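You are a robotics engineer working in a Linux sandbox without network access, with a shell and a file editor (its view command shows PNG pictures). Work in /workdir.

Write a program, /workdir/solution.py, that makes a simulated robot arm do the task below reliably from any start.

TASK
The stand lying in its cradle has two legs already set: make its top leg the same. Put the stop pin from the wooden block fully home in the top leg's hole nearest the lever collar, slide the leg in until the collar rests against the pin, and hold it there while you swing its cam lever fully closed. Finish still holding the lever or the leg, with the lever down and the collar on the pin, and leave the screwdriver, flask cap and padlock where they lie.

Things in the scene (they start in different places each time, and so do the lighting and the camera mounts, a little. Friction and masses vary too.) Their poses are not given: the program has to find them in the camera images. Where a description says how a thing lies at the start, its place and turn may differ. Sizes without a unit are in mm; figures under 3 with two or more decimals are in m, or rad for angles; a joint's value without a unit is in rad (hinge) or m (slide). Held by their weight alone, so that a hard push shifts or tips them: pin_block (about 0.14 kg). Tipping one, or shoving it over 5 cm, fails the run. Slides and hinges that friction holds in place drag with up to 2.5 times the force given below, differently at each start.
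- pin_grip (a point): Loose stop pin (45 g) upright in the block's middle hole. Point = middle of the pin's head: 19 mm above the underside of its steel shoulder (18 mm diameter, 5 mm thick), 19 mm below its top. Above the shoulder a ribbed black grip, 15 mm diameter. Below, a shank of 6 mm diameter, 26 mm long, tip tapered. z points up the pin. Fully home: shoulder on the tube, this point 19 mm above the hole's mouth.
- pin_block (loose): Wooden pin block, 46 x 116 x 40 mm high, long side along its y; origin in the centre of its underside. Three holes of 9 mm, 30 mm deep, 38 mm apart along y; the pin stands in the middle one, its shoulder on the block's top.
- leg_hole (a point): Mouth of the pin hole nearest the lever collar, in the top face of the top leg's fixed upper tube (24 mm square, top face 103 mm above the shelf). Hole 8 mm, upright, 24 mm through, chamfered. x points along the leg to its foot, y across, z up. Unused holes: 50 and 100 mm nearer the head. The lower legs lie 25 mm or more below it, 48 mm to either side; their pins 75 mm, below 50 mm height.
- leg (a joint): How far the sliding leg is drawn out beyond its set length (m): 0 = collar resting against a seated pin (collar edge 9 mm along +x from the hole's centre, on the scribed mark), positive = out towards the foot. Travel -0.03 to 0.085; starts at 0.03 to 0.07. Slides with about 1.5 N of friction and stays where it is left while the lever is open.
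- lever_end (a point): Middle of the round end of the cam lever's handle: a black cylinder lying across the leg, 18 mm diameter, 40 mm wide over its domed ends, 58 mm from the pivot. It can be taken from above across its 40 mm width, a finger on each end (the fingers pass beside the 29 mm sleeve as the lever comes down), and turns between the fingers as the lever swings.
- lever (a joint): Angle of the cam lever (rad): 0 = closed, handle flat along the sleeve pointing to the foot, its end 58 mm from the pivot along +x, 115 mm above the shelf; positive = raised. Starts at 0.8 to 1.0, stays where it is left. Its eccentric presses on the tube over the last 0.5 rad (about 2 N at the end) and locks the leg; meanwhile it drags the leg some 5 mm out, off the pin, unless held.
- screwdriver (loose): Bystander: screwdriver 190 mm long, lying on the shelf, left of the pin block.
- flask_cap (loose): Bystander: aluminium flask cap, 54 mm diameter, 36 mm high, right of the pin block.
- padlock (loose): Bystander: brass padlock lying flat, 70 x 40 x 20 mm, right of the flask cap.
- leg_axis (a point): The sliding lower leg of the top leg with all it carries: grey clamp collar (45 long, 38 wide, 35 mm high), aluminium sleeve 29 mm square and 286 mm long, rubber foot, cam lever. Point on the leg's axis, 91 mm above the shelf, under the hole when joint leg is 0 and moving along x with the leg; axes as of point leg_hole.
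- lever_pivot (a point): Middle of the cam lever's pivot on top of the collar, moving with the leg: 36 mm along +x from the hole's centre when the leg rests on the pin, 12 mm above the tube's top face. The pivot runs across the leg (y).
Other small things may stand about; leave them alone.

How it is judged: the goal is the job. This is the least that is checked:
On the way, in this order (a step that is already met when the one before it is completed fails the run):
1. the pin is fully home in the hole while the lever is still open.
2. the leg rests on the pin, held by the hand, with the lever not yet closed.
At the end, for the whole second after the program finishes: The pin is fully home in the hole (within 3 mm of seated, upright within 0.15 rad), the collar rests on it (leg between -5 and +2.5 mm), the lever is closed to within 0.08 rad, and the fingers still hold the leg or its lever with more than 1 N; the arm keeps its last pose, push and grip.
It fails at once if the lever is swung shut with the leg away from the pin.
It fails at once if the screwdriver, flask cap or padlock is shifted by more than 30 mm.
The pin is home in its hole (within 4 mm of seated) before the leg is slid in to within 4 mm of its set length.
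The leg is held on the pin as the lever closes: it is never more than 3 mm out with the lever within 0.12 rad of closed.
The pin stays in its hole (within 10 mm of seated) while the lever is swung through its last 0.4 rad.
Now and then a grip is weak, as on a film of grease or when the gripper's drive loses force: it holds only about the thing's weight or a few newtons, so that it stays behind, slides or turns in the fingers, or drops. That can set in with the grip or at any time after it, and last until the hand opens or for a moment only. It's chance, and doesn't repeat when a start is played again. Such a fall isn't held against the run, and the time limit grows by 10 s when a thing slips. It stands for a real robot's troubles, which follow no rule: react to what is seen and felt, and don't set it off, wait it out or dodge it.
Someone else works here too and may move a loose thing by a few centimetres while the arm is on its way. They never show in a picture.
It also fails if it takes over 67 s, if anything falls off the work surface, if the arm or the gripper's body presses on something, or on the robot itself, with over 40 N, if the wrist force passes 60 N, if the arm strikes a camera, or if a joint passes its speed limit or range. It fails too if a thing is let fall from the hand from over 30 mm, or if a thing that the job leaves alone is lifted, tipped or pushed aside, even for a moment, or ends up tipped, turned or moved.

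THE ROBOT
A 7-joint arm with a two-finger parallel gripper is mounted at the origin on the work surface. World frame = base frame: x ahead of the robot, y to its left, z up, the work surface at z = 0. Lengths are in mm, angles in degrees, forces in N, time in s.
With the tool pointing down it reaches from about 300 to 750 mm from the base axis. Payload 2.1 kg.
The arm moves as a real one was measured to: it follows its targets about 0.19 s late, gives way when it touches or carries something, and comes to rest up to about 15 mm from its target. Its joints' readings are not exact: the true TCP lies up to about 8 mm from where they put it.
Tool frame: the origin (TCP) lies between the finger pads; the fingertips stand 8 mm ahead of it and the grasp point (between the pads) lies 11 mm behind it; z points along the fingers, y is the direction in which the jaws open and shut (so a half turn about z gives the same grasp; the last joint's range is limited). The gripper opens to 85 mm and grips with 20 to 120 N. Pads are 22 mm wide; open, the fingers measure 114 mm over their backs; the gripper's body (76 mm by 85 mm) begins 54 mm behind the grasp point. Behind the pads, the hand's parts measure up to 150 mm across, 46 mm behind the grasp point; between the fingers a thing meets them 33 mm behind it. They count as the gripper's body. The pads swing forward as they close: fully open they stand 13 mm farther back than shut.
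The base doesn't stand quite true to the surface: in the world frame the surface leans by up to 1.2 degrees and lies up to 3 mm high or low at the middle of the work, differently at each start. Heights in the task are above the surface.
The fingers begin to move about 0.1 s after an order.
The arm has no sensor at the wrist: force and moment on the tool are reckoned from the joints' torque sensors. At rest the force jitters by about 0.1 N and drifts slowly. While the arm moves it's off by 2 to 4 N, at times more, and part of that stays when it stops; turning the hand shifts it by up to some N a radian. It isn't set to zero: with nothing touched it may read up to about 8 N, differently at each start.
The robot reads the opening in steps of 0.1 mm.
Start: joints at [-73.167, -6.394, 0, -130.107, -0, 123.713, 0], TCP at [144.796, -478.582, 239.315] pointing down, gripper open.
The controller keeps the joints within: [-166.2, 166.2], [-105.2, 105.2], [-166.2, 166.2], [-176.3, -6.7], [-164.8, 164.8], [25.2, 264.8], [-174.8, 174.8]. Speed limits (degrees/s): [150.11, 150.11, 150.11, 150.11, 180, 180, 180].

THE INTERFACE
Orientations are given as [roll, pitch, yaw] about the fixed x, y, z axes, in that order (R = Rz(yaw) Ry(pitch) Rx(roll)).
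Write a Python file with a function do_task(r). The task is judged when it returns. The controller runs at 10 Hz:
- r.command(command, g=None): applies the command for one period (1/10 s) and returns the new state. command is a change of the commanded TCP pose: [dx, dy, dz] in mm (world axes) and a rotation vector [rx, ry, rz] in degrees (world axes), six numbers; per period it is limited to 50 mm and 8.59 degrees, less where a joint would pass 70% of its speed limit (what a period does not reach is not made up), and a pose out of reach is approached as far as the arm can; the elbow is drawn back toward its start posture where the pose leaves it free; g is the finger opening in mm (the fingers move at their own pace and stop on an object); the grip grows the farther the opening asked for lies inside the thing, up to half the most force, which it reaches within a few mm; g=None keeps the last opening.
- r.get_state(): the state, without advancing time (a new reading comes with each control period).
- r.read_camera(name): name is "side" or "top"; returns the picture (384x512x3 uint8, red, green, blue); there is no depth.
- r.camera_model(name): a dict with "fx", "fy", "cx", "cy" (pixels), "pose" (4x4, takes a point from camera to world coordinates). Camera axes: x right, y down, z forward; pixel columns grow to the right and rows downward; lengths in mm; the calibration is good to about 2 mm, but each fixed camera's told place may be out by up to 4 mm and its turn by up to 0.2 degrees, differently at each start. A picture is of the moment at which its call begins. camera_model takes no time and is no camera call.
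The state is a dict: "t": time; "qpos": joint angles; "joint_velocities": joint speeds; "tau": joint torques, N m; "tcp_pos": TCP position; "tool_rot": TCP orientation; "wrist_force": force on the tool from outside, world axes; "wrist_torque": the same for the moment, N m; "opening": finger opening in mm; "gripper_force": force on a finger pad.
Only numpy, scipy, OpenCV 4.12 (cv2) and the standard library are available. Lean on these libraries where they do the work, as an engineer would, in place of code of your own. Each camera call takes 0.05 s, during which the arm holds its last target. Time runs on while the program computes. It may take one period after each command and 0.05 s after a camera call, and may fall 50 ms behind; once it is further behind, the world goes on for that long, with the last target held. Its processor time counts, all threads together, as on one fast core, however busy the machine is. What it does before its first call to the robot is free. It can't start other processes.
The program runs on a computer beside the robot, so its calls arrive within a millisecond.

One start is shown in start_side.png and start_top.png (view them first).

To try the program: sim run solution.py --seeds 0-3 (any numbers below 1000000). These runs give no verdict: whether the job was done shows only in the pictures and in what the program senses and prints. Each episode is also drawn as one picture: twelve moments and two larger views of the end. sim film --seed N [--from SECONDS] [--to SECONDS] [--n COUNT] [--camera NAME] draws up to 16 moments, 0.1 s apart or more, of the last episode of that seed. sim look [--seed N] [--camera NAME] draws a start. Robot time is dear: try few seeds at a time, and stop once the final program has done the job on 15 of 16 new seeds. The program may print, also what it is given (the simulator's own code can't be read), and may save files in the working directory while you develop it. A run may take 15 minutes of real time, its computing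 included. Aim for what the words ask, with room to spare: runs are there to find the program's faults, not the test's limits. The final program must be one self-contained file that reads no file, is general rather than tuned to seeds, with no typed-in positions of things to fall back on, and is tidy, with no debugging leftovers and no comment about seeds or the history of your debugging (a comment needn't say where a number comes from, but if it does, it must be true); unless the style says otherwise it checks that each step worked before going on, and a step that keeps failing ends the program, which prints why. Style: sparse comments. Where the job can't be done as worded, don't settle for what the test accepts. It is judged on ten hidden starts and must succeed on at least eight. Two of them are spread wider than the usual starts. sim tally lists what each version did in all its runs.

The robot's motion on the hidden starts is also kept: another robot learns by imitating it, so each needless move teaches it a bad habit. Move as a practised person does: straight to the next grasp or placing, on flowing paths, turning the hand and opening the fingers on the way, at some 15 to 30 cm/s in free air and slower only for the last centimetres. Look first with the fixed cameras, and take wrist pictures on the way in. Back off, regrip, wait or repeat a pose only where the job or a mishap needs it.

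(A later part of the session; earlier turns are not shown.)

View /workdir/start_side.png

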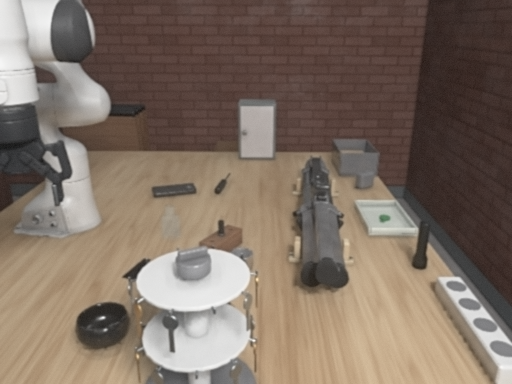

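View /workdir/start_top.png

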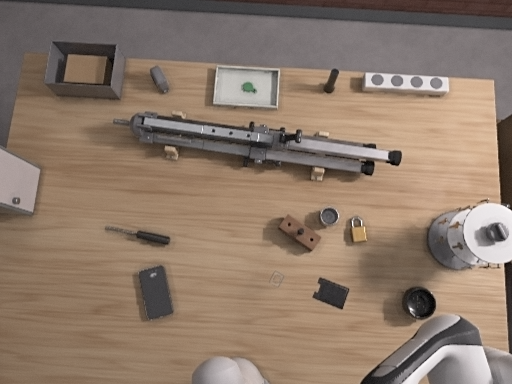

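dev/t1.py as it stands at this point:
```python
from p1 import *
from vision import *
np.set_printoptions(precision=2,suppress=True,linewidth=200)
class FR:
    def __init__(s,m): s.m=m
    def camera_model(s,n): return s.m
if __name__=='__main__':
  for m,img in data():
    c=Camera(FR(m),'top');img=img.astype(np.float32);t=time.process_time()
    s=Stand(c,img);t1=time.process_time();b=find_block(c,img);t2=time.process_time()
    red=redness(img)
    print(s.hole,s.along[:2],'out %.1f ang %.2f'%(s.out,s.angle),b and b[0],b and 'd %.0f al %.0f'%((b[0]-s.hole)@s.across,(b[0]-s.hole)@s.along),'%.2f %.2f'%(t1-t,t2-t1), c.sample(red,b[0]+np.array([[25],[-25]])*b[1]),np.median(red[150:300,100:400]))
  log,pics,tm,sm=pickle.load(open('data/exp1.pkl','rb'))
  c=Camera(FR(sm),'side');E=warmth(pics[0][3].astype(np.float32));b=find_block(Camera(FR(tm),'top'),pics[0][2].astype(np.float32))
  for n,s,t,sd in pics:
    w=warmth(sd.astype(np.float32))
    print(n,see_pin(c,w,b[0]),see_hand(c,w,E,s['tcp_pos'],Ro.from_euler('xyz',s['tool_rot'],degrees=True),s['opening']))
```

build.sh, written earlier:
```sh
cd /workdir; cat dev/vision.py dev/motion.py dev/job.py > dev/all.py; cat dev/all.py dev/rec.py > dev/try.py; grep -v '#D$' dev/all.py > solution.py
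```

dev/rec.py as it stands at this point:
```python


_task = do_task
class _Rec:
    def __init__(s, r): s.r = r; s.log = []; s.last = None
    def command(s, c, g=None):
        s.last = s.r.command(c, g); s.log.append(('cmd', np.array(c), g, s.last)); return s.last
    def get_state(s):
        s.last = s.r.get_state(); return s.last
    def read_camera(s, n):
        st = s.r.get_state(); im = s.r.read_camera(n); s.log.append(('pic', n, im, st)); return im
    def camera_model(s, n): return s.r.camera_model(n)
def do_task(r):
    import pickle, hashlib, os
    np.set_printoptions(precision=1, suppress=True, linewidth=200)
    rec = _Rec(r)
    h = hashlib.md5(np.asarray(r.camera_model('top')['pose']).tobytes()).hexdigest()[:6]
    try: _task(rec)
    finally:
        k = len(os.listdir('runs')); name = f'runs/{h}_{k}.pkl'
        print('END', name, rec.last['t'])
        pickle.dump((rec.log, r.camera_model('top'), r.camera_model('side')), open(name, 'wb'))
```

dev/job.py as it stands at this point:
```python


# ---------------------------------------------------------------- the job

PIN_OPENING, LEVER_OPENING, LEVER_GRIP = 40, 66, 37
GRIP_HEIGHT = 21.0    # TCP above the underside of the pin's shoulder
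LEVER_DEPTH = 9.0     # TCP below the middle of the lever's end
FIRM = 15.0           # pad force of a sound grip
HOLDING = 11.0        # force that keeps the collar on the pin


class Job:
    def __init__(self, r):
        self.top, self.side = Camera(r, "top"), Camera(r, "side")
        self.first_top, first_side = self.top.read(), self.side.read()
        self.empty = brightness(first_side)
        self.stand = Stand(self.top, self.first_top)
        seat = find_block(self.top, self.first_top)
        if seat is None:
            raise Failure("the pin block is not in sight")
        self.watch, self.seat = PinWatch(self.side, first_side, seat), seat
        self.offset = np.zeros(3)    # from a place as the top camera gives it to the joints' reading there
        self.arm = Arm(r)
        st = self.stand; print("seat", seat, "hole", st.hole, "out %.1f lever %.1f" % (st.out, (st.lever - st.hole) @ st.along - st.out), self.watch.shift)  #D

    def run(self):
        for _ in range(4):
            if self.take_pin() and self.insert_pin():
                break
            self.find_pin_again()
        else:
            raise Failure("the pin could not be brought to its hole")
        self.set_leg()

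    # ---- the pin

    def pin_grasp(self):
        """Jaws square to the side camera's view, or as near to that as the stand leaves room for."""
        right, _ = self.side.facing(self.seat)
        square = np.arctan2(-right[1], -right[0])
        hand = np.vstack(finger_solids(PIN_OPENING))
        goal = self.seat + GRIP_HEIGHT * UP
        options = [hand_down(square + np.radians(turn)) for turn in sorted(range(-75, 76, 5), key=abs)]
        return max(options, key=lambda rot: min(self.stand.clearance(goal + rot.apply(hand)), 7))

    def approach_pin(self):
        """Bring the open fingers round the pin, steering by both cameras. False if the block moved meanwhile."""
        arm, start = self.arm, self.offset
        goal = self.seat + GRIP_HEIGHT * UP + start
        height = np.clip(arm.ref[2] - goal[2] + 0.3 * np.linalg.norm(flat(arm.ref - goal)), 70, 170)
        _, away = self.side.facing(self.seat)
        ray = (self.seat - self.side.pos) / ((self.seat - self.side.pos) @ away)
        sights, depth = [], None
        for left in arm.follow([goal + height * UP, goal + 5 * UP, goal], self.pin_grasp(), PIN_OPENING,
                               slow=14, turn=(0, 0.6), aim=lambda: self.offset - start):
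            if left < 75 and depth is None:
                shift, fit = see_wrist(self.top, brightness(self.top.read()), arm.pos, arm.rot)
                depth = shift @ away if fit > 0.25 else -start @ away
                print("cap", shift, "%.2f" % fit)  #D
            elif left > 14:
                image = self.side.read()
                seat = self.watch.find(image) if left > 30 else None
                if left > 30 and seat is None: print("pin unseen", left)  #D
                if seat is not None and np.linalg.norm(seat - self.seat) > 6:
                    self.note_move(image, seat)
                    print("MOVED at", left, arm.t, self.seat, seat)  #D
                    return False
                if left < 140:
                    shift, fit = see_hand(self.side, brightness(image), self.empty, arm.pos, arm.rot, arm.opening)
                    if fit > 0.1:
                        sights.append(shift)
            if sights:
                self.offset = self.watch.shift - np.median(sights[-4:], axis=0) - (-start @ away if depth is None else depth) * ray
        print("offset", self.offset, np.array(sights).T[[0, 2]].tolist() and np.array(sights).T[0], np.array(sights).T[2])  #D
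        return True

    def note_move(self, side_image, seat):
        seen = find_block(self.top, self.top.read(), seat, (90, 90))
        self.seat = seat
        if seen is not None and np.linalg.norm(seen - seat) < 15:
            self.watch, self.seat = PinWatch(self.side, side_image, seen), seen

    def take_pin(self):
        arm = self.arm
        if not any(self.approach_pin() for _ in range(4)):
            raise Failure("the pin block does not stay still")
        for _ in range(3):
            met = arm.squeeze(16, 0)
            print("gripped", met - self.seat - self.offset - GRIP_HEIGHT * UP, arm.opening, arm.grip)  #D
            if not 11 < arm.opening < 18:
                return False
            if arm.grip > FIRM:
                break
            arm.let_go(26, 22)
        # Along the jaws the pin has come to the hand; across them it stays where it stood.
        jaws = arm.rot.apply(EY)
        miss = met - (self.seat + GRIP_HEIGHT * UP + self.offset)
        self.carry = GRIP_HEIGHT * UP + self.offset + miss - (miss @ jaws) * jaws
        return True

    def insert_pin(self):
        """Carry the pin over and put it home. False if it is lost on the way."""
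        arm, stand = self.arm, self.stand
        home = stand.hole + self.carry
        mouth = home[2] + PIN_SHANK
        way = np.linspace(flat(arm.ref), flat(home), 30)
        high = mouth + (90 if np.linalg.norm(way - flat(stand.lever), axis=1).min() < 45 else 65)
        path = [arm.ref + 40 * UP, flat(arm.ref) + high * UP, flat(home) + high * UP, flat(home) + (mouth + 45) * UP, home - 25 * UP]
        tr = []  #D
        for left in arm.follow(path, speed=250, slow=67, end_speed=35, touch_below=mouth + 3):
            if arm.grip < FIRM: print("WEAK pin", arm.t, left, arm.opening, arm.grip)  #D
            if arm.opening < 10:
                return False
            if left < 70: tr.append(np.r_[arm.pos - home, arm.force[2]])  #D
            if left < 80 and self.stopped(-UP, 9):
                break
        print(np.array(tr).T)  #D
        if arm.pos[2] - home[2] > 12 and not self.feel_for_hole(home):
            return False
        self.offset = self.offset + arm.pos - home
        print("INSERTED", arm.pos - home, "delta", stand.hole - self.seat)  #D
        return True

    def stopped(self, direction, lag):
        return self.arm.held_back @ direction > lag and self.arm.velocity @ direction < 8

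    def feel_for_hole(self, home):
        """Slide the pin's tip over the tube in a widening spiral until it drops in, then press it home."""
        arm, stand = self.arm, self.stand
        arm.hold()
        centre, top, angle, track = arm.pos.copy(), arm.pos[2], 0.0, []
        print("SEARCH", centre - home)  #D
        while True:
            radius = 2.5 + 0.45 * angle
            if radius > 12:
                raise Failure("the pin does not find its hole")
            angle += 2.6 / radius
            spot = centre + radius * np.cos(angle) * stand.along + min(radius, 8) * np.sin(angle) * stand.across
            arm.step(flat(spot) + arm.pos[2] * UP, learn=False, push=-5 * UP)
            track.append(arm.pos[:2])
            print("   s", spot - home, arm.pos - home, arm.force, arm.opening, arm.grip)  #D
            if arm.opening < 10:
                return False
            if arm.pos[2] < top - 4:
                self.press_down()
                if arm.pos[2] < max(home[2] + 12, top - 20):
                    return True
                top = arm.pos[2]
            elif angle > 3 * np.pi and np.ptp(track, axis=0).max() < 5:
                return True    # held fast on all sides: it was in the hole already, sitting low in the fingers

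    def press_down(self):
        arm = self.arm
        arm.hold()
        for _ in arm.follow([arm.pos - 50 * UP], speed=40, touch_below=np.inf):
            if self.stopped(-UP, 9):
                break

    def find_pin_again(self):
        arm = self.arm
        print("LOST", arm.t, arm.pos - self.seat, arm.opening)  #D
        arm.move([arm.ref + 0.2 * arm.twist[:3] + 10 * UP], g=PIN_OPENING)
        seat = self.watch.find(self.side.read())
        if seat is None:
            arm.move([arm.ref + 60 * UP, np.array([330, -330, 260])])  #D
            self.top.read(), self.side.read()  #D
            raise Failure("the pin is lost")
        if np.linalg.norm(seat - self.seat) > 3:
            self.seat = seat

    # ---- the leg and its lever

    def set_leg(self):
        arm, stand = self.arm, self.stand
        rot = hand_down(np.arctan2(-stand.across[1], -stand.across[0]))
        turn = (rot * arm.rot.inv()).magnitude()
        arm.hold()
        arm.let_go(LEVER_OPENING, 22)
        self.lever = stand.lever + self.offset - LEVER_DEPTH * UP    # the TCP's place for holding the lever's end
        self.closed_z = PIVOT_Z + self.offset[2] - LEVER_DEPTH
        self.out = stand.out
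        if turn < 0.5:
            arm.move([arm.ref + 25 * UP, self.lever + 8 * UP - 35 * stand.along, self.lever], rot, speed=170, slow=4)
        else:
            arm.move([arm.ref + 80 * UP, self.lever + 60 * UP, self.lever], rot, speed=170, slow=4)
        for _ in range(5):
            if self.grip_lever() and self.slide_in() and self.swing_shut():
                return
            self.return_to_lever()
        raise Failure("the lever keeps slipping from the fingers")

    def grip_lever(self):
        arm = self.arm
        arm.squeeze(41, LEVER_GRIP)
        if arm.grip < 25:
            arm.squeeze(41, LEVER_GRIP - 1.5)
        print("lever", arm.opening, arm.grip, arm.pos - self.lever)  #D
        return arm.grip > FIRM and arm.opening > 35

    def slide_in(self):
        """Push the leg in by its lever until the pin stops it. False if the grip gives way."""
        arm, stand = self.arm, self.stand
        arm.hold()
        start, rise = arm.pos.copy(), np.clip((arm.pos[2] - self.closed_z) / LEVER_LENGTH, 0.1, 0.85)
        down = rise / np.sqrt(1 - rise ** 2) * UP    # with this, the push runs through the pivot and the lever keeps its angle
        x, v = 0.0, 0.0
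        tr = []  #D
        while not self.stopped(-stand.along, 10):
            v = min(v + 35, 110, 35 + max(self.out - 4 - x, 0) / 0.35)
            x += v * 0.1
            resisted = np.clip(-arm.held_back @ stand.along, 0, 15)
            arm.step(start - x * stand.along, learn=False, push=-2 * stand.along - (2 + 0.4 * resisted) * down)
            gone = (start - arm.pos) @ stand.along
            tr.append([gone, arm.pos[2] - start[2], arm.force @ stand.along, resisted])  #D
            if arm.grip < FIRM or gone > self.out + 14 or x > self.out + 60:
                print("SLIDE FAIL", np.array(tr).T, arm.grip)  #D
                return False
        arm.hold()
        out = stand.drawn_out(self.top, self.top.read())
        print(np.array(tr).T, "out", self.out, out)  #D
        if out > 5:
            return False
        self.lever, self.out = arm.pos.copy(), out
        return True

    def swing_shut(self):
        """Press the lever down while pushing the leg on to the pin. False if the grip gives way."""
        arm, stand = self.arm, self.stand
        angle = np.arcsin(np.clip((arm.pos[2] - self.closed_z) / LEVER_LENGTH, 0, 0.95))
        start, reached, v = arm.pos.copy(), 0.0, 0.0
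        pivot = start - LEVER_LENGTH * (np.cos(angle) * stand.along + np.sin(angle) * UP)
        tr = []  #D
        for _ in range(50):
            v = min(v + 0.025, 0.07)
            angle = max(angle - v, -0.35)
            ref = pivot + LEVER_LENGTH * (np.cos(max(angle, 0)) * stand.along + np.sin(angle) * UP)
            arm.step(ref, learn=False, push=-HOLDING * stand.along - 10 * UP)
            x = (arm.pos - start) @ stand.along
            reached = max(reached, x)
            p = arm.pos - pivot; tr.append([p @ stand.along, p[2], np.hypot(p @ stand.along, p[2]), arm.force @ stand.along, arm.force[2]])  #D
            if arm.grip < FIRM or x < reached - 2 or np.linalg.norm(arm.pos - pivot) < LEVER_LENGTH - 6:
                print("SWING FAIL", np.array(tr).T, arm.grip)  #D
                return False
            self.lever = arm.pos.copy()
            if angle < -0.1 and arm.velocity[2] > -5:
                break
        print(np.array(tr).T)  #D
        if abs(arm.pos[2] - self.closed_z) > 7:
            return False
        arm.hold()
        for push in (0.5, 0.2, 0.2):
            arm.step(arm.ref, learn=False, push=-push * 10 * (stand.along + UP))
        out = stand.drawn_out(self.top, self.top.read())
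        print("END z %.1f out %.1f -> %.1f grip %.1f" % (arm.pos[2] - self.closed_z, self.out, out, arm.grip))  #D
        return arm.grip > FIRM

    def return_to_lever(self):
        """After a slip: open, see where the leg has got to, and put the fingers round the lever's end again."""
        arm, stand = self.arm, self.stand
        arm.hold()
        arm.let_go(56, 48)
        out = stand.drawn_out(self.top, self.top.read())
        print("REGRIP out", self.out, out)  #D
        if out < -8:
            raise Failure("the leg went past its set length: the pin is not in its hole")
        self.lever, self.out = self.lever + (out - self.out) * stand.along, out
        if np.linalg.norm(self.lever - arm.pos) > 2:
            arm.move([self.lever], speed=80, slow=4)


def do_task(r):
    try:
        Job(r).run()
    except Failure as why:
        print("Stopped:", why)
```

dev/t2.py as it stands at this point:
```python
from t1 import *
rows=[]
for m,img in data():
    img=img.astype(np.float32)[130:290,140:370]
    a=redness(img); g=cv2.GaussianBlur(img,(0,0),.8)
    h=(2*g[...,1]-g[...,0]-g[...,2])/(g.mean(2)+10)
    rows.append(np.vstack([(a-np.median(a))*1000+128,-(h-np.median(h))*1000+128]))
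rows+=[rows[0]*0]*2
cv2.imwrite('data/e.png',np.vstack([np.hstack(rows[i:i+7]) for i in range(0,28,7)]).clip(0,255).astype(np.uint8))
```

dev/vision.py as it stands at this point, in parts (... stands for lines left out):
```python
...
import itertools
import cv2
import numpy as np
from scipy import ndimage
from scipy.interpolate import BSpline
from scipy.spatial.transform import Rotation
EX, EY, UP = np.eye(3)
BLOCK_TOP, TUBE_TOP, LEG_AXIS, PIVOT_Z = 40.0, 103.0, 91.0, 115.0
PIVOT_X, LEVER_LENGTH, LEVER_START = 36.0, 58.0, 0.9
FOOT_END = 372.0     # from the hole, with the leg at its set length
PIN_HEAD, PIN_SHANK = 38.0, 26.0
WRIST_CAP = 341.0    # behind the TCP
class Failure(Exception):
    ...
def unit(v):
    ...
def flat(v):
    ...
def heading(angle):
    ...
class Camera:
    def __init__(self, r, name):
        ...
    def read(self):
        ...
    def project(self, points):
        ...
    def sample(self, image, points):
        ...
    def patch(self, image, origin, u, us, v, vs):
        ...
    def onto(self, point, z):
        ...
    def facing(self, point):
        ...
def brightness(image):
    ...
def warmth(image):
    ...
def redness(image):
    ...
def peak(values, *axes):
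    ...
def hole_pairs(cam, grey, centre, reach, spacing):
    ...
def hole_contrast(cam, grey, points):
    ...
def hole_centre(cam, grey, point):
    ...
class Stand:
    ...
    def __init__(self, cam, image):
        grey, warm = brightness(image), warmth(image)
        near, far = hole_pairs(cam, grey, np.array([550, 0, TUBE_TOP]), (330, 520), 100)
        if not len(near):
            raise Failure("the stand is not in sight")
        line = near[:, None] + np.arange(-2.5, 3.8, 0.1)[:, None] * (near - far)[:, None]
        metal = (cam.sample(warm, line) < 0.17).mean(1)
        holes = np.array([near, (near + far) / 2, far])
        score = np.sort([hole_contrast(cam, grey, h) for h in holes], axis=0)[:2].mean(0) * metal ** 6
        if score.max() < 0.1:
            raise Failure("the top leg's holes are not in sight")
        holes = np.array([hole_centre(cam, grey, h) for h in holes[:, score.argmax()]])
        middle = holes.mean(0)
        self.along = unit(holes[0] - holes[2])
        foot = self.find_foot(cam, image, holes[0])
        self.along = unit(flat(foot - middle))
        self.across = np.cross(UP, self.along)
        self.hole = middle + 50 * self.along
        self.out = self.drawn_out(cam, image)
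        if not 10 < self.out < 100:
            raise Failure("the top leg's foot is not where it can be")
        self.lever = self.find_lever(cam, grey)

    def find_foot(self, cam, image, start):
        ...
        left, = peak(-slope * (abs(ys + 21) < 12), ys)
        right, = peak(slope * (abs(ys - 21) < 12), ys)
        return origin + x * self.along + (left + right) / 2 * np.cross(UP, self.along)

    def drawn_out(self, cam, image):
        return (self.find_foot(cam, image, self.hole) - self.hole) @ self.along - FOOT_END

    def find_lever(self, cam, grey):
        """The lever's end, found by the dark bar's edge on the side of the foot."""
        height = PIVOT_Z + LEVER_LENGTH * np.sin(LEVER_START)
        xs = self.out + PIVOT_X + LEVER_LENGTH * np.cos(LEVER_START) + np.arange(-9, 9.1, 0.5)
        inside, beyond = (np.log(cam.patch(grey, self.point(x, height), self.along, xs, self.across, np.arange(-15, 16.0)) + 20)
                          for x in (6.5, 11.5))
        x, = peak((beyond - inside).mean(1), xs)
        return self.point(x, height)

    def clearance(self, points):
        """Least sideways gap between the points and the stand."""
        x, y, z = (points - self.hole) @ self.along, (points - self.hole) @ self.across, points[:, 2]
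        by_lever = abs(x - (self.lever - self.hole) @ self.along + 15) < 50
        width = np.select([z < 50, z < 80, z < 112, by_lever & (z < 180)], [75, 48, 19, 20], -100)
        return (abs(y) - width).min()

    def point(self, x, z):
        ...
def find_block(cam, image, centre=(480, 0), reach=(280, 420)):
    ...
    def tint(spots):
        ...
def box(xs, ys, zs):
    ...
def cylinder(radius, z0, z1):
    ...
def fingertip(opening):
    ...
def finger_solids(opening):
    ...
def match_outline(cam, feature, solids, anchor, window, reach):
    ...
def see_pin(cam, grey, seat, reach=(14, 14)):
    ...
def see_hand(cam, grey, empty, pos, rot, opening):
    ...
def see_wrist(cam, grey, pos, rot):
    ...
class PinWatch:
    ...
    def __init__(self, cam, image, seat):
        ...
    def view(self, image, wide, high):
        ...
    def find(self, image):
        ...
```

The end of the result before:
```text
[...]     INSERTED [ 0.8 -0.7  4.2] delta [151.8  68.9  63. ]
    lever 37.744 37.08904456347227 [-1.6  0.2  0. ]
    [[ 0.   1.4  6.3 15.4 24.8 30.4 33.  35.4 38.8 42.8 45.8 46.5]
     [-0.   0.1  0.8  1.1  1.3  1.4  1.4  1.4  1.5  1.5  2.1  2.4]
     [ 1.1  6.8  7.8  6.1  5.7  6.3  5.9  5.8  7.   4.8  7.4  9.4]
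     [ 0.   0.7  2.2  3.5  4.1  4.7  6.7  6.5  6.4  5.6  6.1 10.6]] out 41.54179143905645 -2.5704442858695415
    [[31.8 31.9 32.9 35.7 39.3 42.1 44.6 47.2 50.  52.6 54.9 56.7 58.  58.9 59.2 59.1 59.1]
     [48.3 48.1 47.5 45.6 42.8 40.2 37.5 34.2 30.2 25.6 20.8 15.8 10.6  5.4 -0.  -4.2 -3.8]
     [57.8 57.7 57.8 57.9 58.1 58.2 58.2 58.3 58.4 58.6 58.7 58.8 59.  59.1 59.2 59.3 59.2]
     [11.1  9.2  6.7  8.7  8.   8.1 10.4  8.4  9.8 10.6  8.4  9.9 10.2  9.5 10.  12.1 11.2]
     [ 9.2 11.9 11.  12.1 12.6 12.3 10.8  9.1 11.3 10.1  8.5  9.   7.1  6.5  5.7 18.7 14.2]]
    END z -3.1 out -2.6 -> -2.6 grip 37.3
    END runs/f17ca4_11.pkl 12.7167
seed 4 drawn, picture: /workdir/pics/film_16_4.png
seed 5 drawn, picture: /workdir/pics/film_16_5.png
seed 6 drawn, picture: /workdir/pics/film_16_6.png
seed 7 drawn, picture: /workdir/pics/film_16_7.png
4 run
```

```bash
cd /workdir; python3 - <<'E'
s=open('dev/rec.py').read()
s=s.replace("    try: _task(rec)\n",'''    try:
        _task(rec)
        if INSPECT:
            a = Arm(rec); a.let_go(60, 55); a.move([a.ref + 120 * UP, np.array([380, -330, 280])]); a.step(a.ref); a.step(a.ref)
            for _ in range(3): rec.read_camera('top')
            rec.read_camera('side')
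''').replace("_task = do_task","_task = do_task\nINSPECT = True")
open('dev/rec.py','w').write(s)
s=open('dev/job.py').read()
s=s.replace("        print(np.array(tr).T)  #D\n        if arm.pos[2] - home","        print('maxF in hole', max([t[3] for t in tr if 12 < t[2] < 36] + [-9]) - tr[0][3], 'at mouth', min(tr, key=lambda t: abs(t[2] - 29))[:3])  #D\n        if arm.pos[2] - home")
s=s.replace('print(np.array(tr).T, "out", self.out, out)','print("slid", np.array(tr[-1]), "out %.1f %.1f" % (self.out, out))').replace("        print(np.array(tr).T)  #D\n","        print('swing Fx', np.array(tr).T[3], 'r', np.array(tr[-1][2]))  #D\n")
open('dev/job.py','w').write(s)
E
sh build.sh; sim run dev/try.py --seeds 8-11
cat > dev/t6.py <<'E'
from t1 import *
import glob,sys
rows=[]
for f in sys.argv[1:]:
    log,tm,sm=pickle.load(open(f,'rb'));top=Camera(FR(tm),'top');side=Camera(FR(sm),'side')
    P=[e[2].astype(np.float32) for e in log if e[0]=='pic' and e[1]=='top'];st=Stand(top,P[0]);last=np.mean(P[-3:],0)
    row=[]
    for im in (P[0],last):
        p=top.patch(im,st.point(0,106),st.across,np.arange(35,-30,-.2),st.along,np.arange(-65,125,.2));p=(255*(p.clip(0,255)/190)).clip(0,255).astype(np.uint8).copy()
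        for x in (0,9,54,94)if im is last else (0,9,st.out+9,st.out+54,(st.lever-st.hole)@st.along): cv2.line(p,(int((x+65)*5),250),(int((x+65)*5),325),(0,255,0));cv2.line(p,(int((x+65)*5),0),(int((x+65)*5),100),(0,255,0))
        row.append(p)
    print(f,st.out,st.drawn_out(top,last));rows.append(np.hstack(row))
cv2.imwrite('data/e.png',np.vstack(rows)[...,::-1])
E
cd dev; python3 t6.py runs/*_1[3-6].pkl
```

View /workdir/data/e.png

```text
seed 8: ran (17.52 s, 0.07 s of it while the program computed)
  peaks (forces smoothed over 0.04 s; joint_speed as a share of its limit): {'wrist_N': 17.95, 'joint_speed': 0.3}
  printed:
    seat [ 554.6 -120.4   40. ] hole [673.8  81.5 103. ] out 66.6 lever 68.5 [ 0.1 -0.  -1.7]
    cap [ 0.2 -1.6  0. ] 0.69
    offset [ 2.3  1.5 -1.8] [-2.2 -2.6 -2.  -2.2] [-1.3  0.5 -0.7 -0.7]
    gripped [ 0.2 -0.4  0.2] 13.216000000000001 58.401859402656555
    maxF in hole 1.6769008942463701 at mouth [-0.2 -0.9 30.4]
    INSERTED [ 2.3  0.5 -0.1] delta [119.3 202.   63. ]
    lever 37.744 38.23686841875315 [-0.6  0.1 -0.2]
    slid [68.   0.1  8.9 12.7] out 66.6 -0.5
    swing Fx [9.4 6.1 7.1 6.2 7.2 6.9 8.1 7.7 7.8 8.2 7.6 8.  8.1 8.  8.7 8.7] r 57.487468665282094
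    END z -0.8 out -0.5 -> -0.5 grip 38.9
    END runs/17e2fe_15.pkl 16.025
seed 9: ran (17.42 s, 0.07 s of it while the program computed)
  peaks (forces smoothed over 0.04 s; joint_speed as a share of its limit): {'wrist_N': 19.75, 'joint_speed': 0.35}
  printed:
    seat [522.  -15.2  40. ] hole [670.9  62.  103. ] out 59.9 lever 64.4 [-6.6  0.2 -2.1]
    cap [3.1 5.  0. ] 0.76
    offset [-0.6 -5.  -1.4] [-5.4 -5.9 -6.2 -6.4 -6.2] [0.  1.  1.9 1.8 1.6]
    gripped [-0.  -0.5  0.2] 13.104 58.408640027046204
    maxF in hole 0.502247882657781 at mouth [ 0.8 -0.7 28.7]
    INSERTED [ 2.   0.5 -1.1] delta [148.8  77.2  63. ]
    lever 37.744 39.3700410425663 [-0.5  0.6  0.1]
    slid [63.7  0.8  9.9 10.5] out 59.9 -0.1
    swing Fx [10.9  8.4  8.1  7.7  7.6  6.2  7.8  9.7 10.5 10.8  9.1 11.6 11.2 11.1 10.4 10. ] r 63.3920942863301
    END z -4.6 out -0.1 -> -0.4 grip 40.1
    END runs/ab4a21_16.pkl 15.9167
seed 10: ran (20.27 s, 0.12 s of it while the program computed)
  peaks (forces smoothed over 0.04 s; joint_speed as a share of its limit): {'wrist_N': 11.64, 'joint_speed': 0.4}
  printed:
    seat [461.7  38.9  40. ] hole [664.6  15.  103. ] out 49.2 lever 67.4 [2.2 0.1 4.1]
    cap [-2.2  2.6  0. ] 0.73
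    offset [ 5.4 -2.5  0.7] [-2.5 -2.9 -3.  -3.3 -3.3] [2.  2.4 4.4 4.7 5.4]
    gripped [-0.3 -0.1  0. ] 13.216000000000001 58.40026259422302
    maxF in hole 1.2939828936751638 at mouth [-0.1  0.  30. ]
    INSERTED [ 1.7  0.2 -0.9] delta [202.9 -23.9  63. ]
    lever 37.519999999999996 25.390426728408784 [ 0.  -0.4  0.8]
    slid [54.3  1.4  3.3  6.4] out 49.2 -3.5
    SWING FAIL [[32.2 32.2 32.6 34.6 37.9 40.9 43.6 46.2 48.4 50.1 51.1]
     [48.2 48.  47.7 46.  42.8 39.2 35.2 30.5 25.3 19.9 14.5]
     [58.  57.8 57.8 57.6 57.1 56.7 56.  55.3 54.6 53.9 53.1]
     [ 4.6  4.4  2.2  1.7  2.3  3.   2.1  1.3  1.4  2.5  1.5]
     [10.8 12.  12.3 12.6 10.9 13.  11.2 10.1  9.2 10.3  7.5]] 14.823945636162534
    REGRIP out -3.462163329124337 -2.701150268316269
    lever 35.839999999999996 15.677212699083611 [ 0.4 -0.4  2.6]
    SLIDE FAIL [[-0.   0.5]
     [-0.  -0. ]
     [-2.7  2.9]
     [ 0.1  1. ]] 14.862494730041362
    REGRIP out -2.701150268316269 -2.698989212512913
    lever 35.839999999999996 14.153322295169346 [0.4 0.7 1.1]
    REGRIP out -2.698989212512913 -2.679337114095631
    lever 35.839999999999996 13.975907885906054 [0.5 0.7 1.1]
    REGRIP out -2.679337114095631 -2.672432839870453
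    lever 35.728 11.923083248184412 [0.5 1.  1.5]
    REGRIP out -2.672432839870453 -2.7166918814181145
    Stopped: the lever keeps slipping from the fingers
    END runs/506138_13.pkl 18.7167
seed 11: ran (16.37 s, 0.07 s of it while the program computed)
  peaks (forces smoothed over 0.04 s; joint_speed as a share of its limit): {'wrist_N': 19.23, 'joint_speed': 0.37}
  printed:
    seat [413.8  23.4  40. ] hole [569.4 -50.6 103. ] out 35.8 lever 65.9 [ 3.9  0.3 -1.4]
    cap [-4.6  1.6  0. ] 0.80
    offset [ 8.5 -1.3 -6.1] [-4.7 -5.3 -4.1 -4.4 -4.5] [2.9 2.7 6.5 5.5 5.7]
    gripped [ 0.7  0.6 -0.1] 13.216000000000001 58.409961462020874
    maxF in hole -0.16556992810028903 at mouth [ 0.3 -1.1 29.3]
    INSERTED [ 1.2 -0.1  3.1] delta [155.7 -74.   63. ]
    lever 37.744 38.96147198975086 [-1.9  0.6  1.1]
    slid [38.4 -0.1  6.7 11.5] out 35.8 -2.1
    swing Fx [8.4 6.9 6.8 5.7 6.3 4.6 6.9 6.4 8.7 6.5 6.3 9.4 8.3 7.4 7.6 7.4] r 60.57471495321407
    END z -3.3 out -2.1 -> -1.7 grip 39.8
    END runs/ef3a14_14.pkl 14.8667
seed 8 drawn, picture: /workdir/pics/film_20_8.png
seed 9 drawn, picture: /workdir/pics/film_20_9.png
seed 10 drawn, picture: /workdir/pics/film_20_10.png
seed 11 drawn, picture: /workdir/pics/film_20_11.png
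4 run
runs/17e2fe_15.pkl 66.60933172702784 -0.419419437646809
runs/506138_13.pkl 49.22362557053583 -3.3371330201624687
runs/ab4a21_16.pkl 59.85834217071539 -1.3700650632380302
runs/ef3a14_14.pkl 35.80746181309229 24.967154610902128
```

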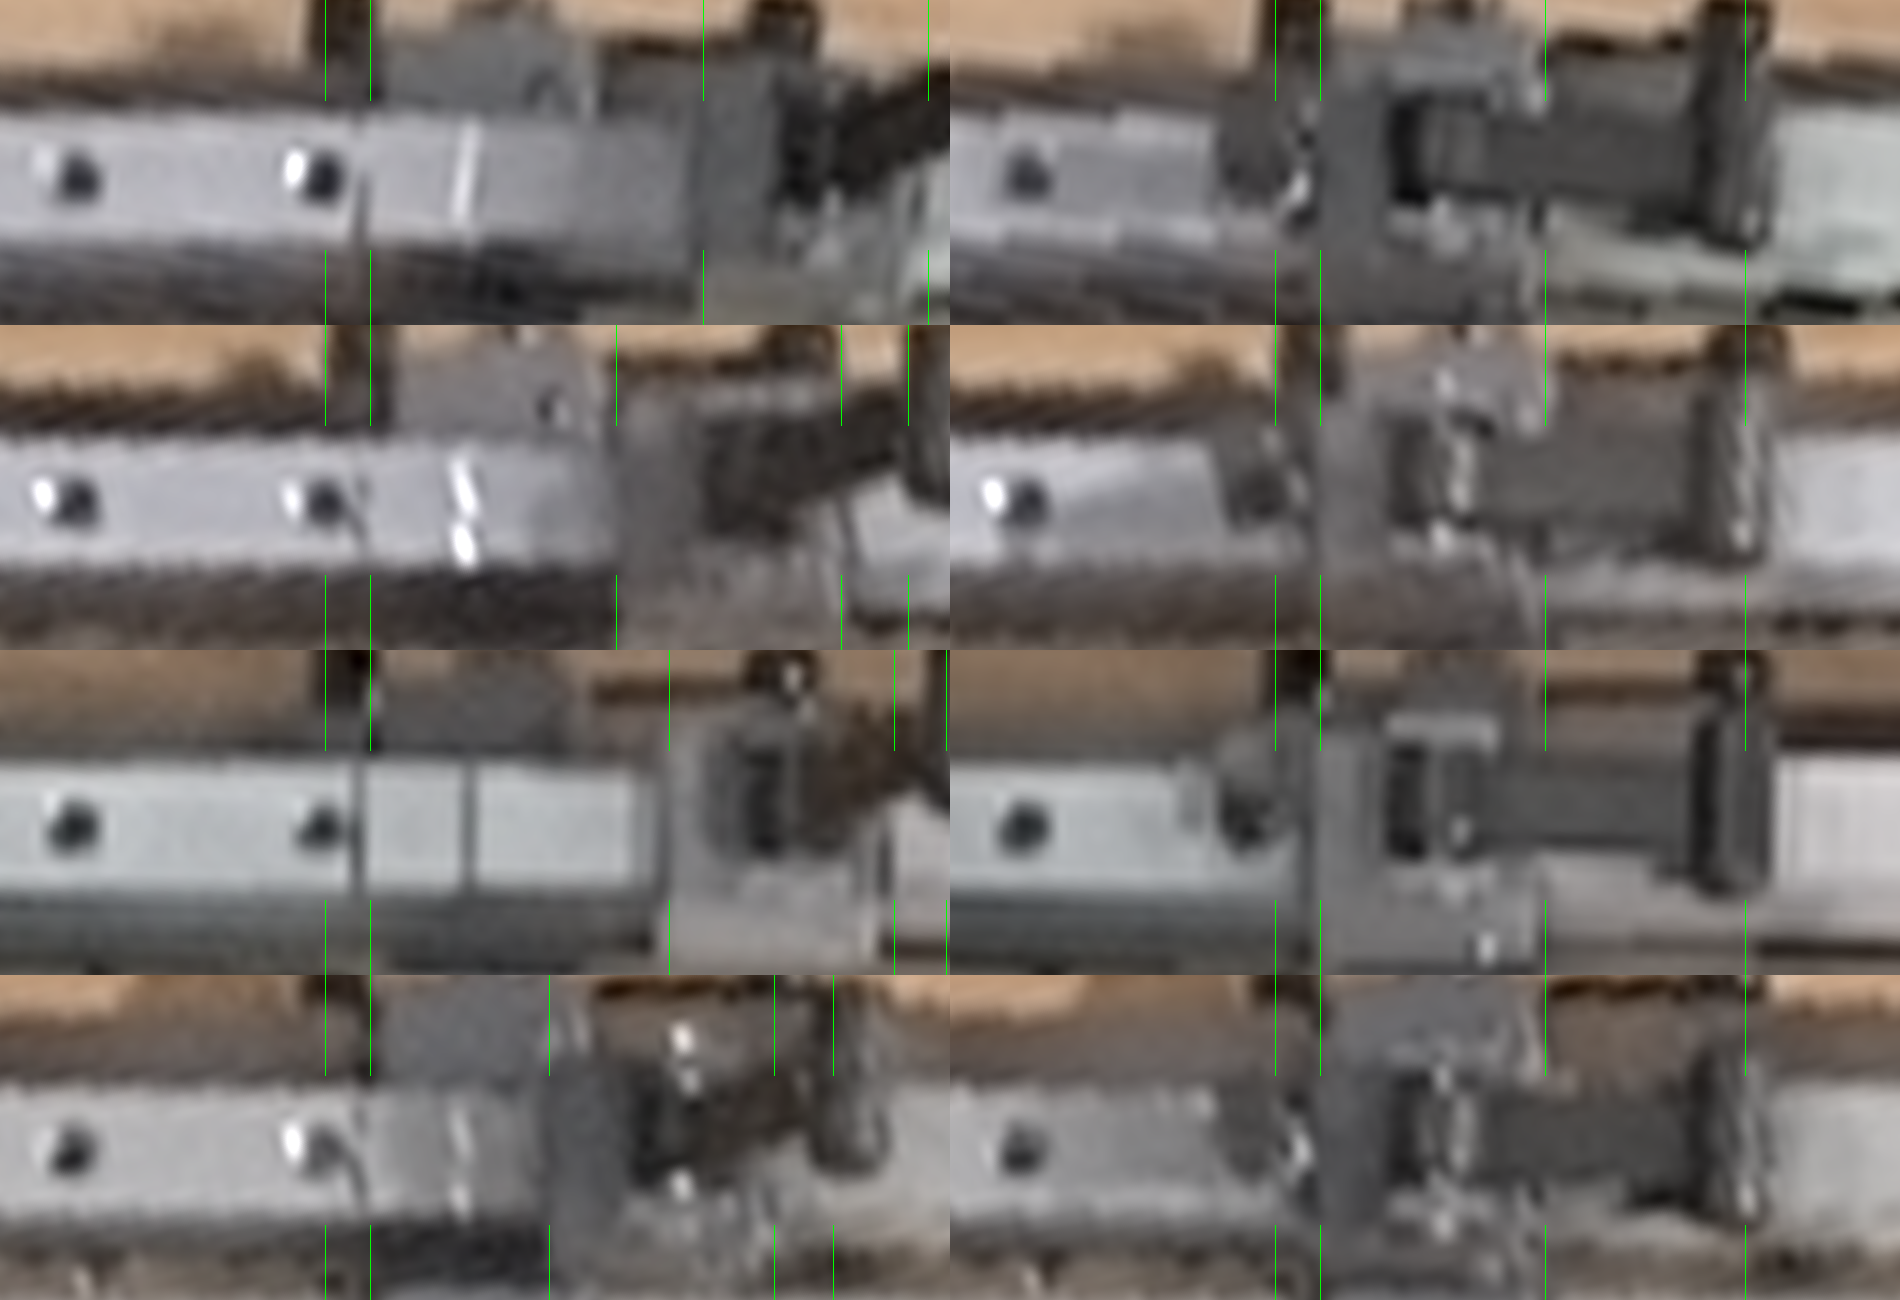

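```bash
cd /workdir/dev; cat > t7.py <<'E'
from t1 import *
import sys
for f in sys.argv[1:]:
    log,tm,sm=pickle.load(open(f,'rb'))
    print(f,' '.join('%.1f:%s/%.1f/%.0f'%(e[3]['t'],e[2],e[3]['opening'],e[3]['gripper_force']) for e in log if e[0]=='cmd' and 9<e[3]['t']<14 and e[3]['opening']<41))
E
python3 t7.py runs/506138_13.pkl runs/86337a_10.pkl;cd ..; sim film --seed 10 --from 9.4 --to 12.6 --n 4 --camera side
```

```text
runs/506138_13.pkl 9.5:37/38.3/9 9.6:37/37.5/25 9.7:None/37.5/25 9.8:None/37.5/25 9.9:None/37.5/25 10.0:None/37.5/25 10.1:None/37.5/25 10.2:None/37.5/25 10.3:None/37.5/25 10.4:None/37.5/25 10.5:None/37.5/25 10.6:None/37.5/25 10.7:None/37.5/25 10.8:None/37.5/25 11.0:None/37.5/25 11.1:None/37.5/25 11.2:None/37.5/25 11.3:None/37.5/25 11.4:None/37.5/25 11.5:None/37.5/24 11.6:None/37.5/21 11.7:None/37.4/20 11.8:None/37.4/18 11.9:None/37.4/16 12.0:None/37.3/15 12.1:56/37.3/14 12.7:37/37.1/3 12.8:37/37.1/3 12.9:35.5/37.1/3 13.0:35.5/35.8/16 13.1:None/35.8/16 13.2:None/35.8/15 13.3:56/35.8/15 13.9:37/37.1/2 14.0:37/37.1/2
runs/86337a_10.pkl 9.5:37/38.2/8 9.6:37/37.5/24 9.7:35.5/37.5/24 9.8:35.5/36.5/51 9.9:None/36.5/51 10.0:None/36.5/50 10.1:None/36.5/50 10.2:None/36.5/50 10.3:None/36.5/50 10.4:None/36.5/51 10.5:None/36.5/51 10.6:None/36.5/51 10.7:None/36.5/51 10.8:None/36.5/51 10.9:None/36.5/50 11.0:None/36.5/50 11.1:None/36.5/50 11.2:None/36.5/50 11.3:None/36.5/50 11.4:None/36.5/50 11.5:None/36.5/50 11.6:None/36.5/50 11.7:None/36.5/49 11.8:None/36.5/49 11.9:None/36.5/48 12.0:None/36.5/47 12.1:None/36.4/44 12.2:None/36.4/41 12.3:None/36.4/39 12.4:None/36.3/37 12.5:None/36.3/35 12.6:None/36.3/34 12.7:None/36.3/33 12.8:None/36.3/33 12.9:None/36.2/33 13.0:None/36.2/33
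picture: /workdir/pics/part_1_10.png
```

View /workdir/pics/part_1_10.png

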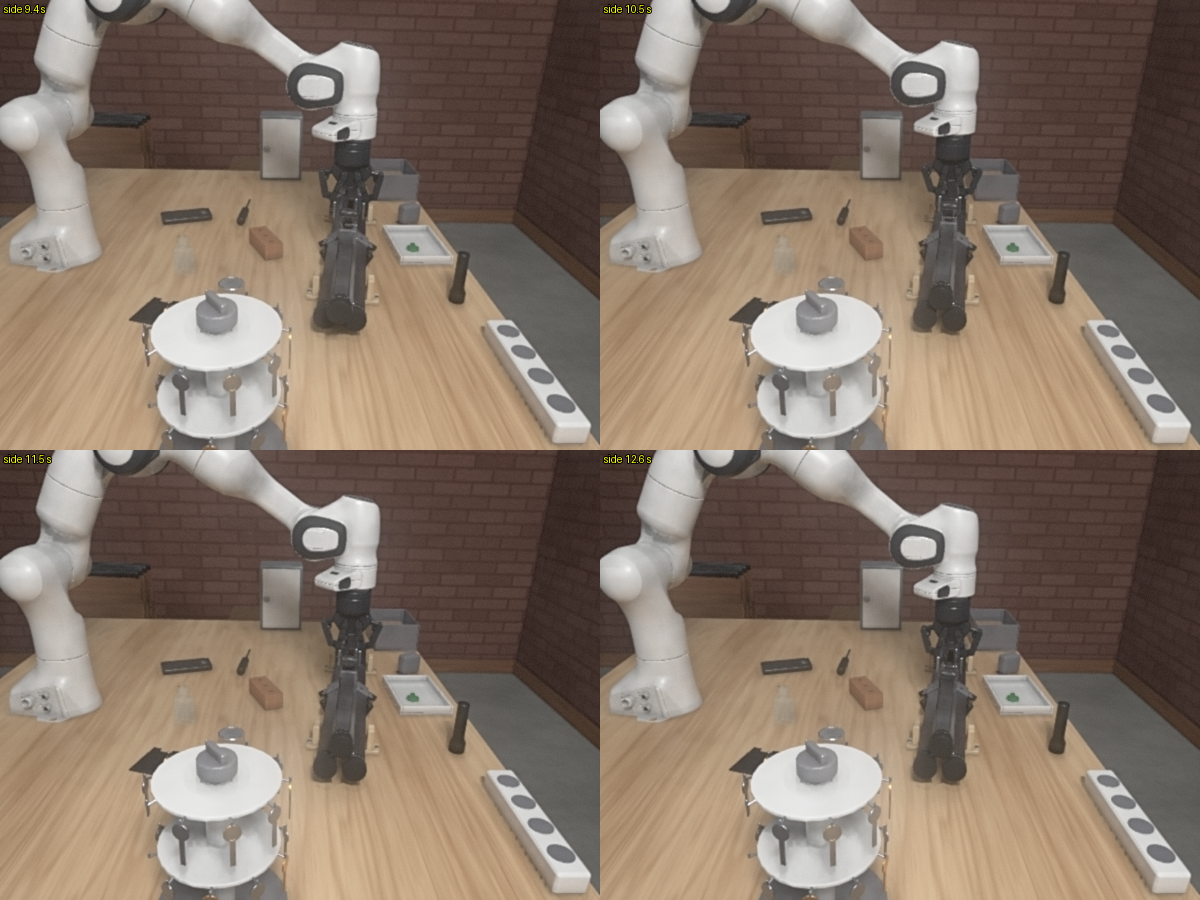

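```bash
cd /workdir/dev; cat > t8.py <<'E'
from t1 import *
import glob
rows=[];seen=set()
D=[]
for f in sorted(glob.glob('runs/*.pkl')):
    if f[5:11] in seen: continue
    seen.add(f[5:11]);log,tm,sm=pickle.load(open(f,'rb'));D.append((f[5:11],tm,log[0][2]))
D+=[(str(i),m,im) for i,(m,im) in enumerate(data())][12:]
for n,m,im in D[:32]:
    top=Camera(FR(m),'top');im=im.astype(np.float32);st=Stand(top,im)
    p=top.patch(im,st.point(st.out+72,160.4),st.across,np.arange(32,-32,-.25),st.along,np.arange(-30,30,.25));p=(255*(p.clip(0,255)/190)).clip(0,255).astype(np.uint8).copy()
    x=int(((st.lever-st.hole)@st.along-st.out-72+30)*4);cv2.rectangle(p,(x-36,48),(x+36,208),(0,255,0));cv2.line(p,(120,0),(120,30),(255,0,0));cv2.putText(p,n,(0,250),0,.6,(255,255,0));rows.append(p)
rows+=[rows[0]*0]*(-len(rows)%7)
cv2.imwrite('data/e.png',np.vstack([np.hstack(rows[i:i+7]) for i in range(0,len(rows),7)])[...,::-1])
E
python3 t8.py
```

View /workdir/data/e.png

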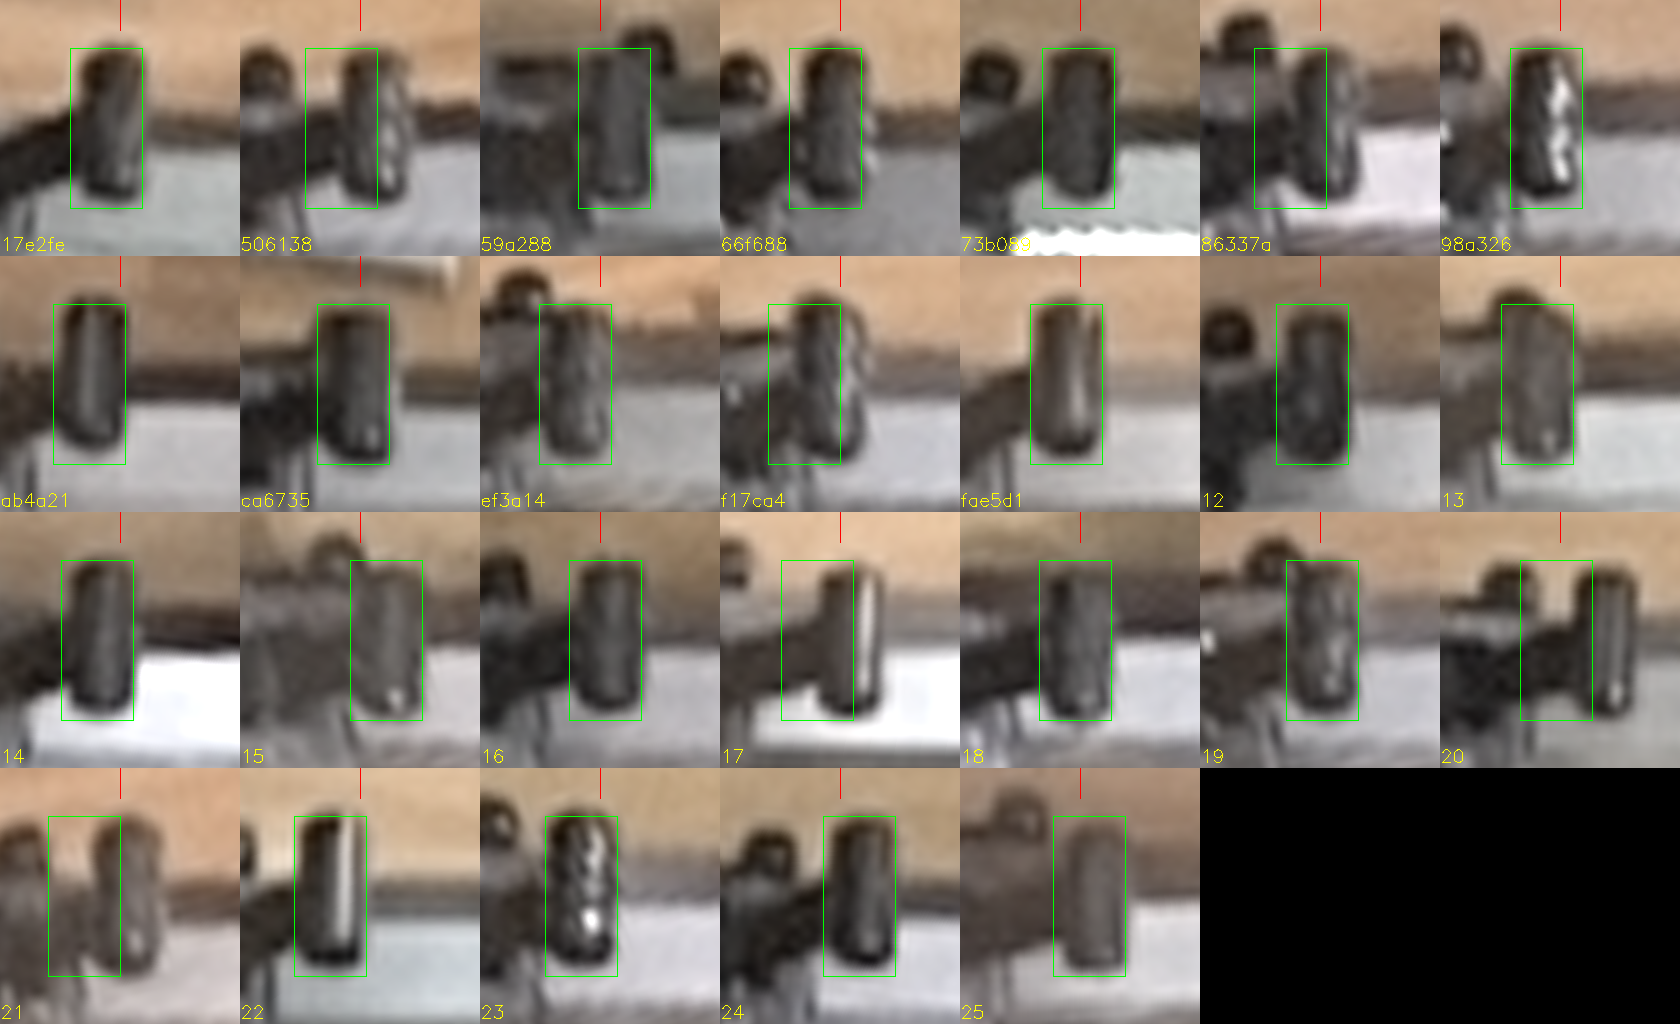

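```bash
cd /workdir/dev; python3 - <<'E'
s=open('vision.py').read()
a=s.index("    def find_lever");b=s.index("    def clearance")
s=s[:a]+'''    def find_lever(self, cam, image):
        """The lever's end: going toward the foot, the last thing that stands out from the plain sleeve."""
        height = PIVOT_Z + LEVER_LENGTH * np.sin(LEVER_START)
        expected = self.out + PIVOT_X + LEVER_LENGTH * np.cos(LEVER_START)
        xs = np.arange(-20, 40.0)
        plane = cam.patch(image, self.point(expected, height), self.along, xs, self.across, np.arange(-16, 17.0))
        differs = np.minimum(abs(plane - np.median(plane[xs > 22], axis=0)).mean(2), 35).mean(1)
        shifts = np.arange(-11, 12.0)
        shift, = peak(np.array([differs[abs(xs - x - 2) <= 5].mean() - differs[abs(xs - x - 12) <= 3].mean() for x in shifts]), shifts)
        return self.point(expected + shift, height)

'''+s[b:]
s=s.replace("self.find_lever(cam, grey)","self.find_lever(cam, image)")
open('vision.py','w').write(s)
E
python3 t8.py
```

View /workdir/data/e.png

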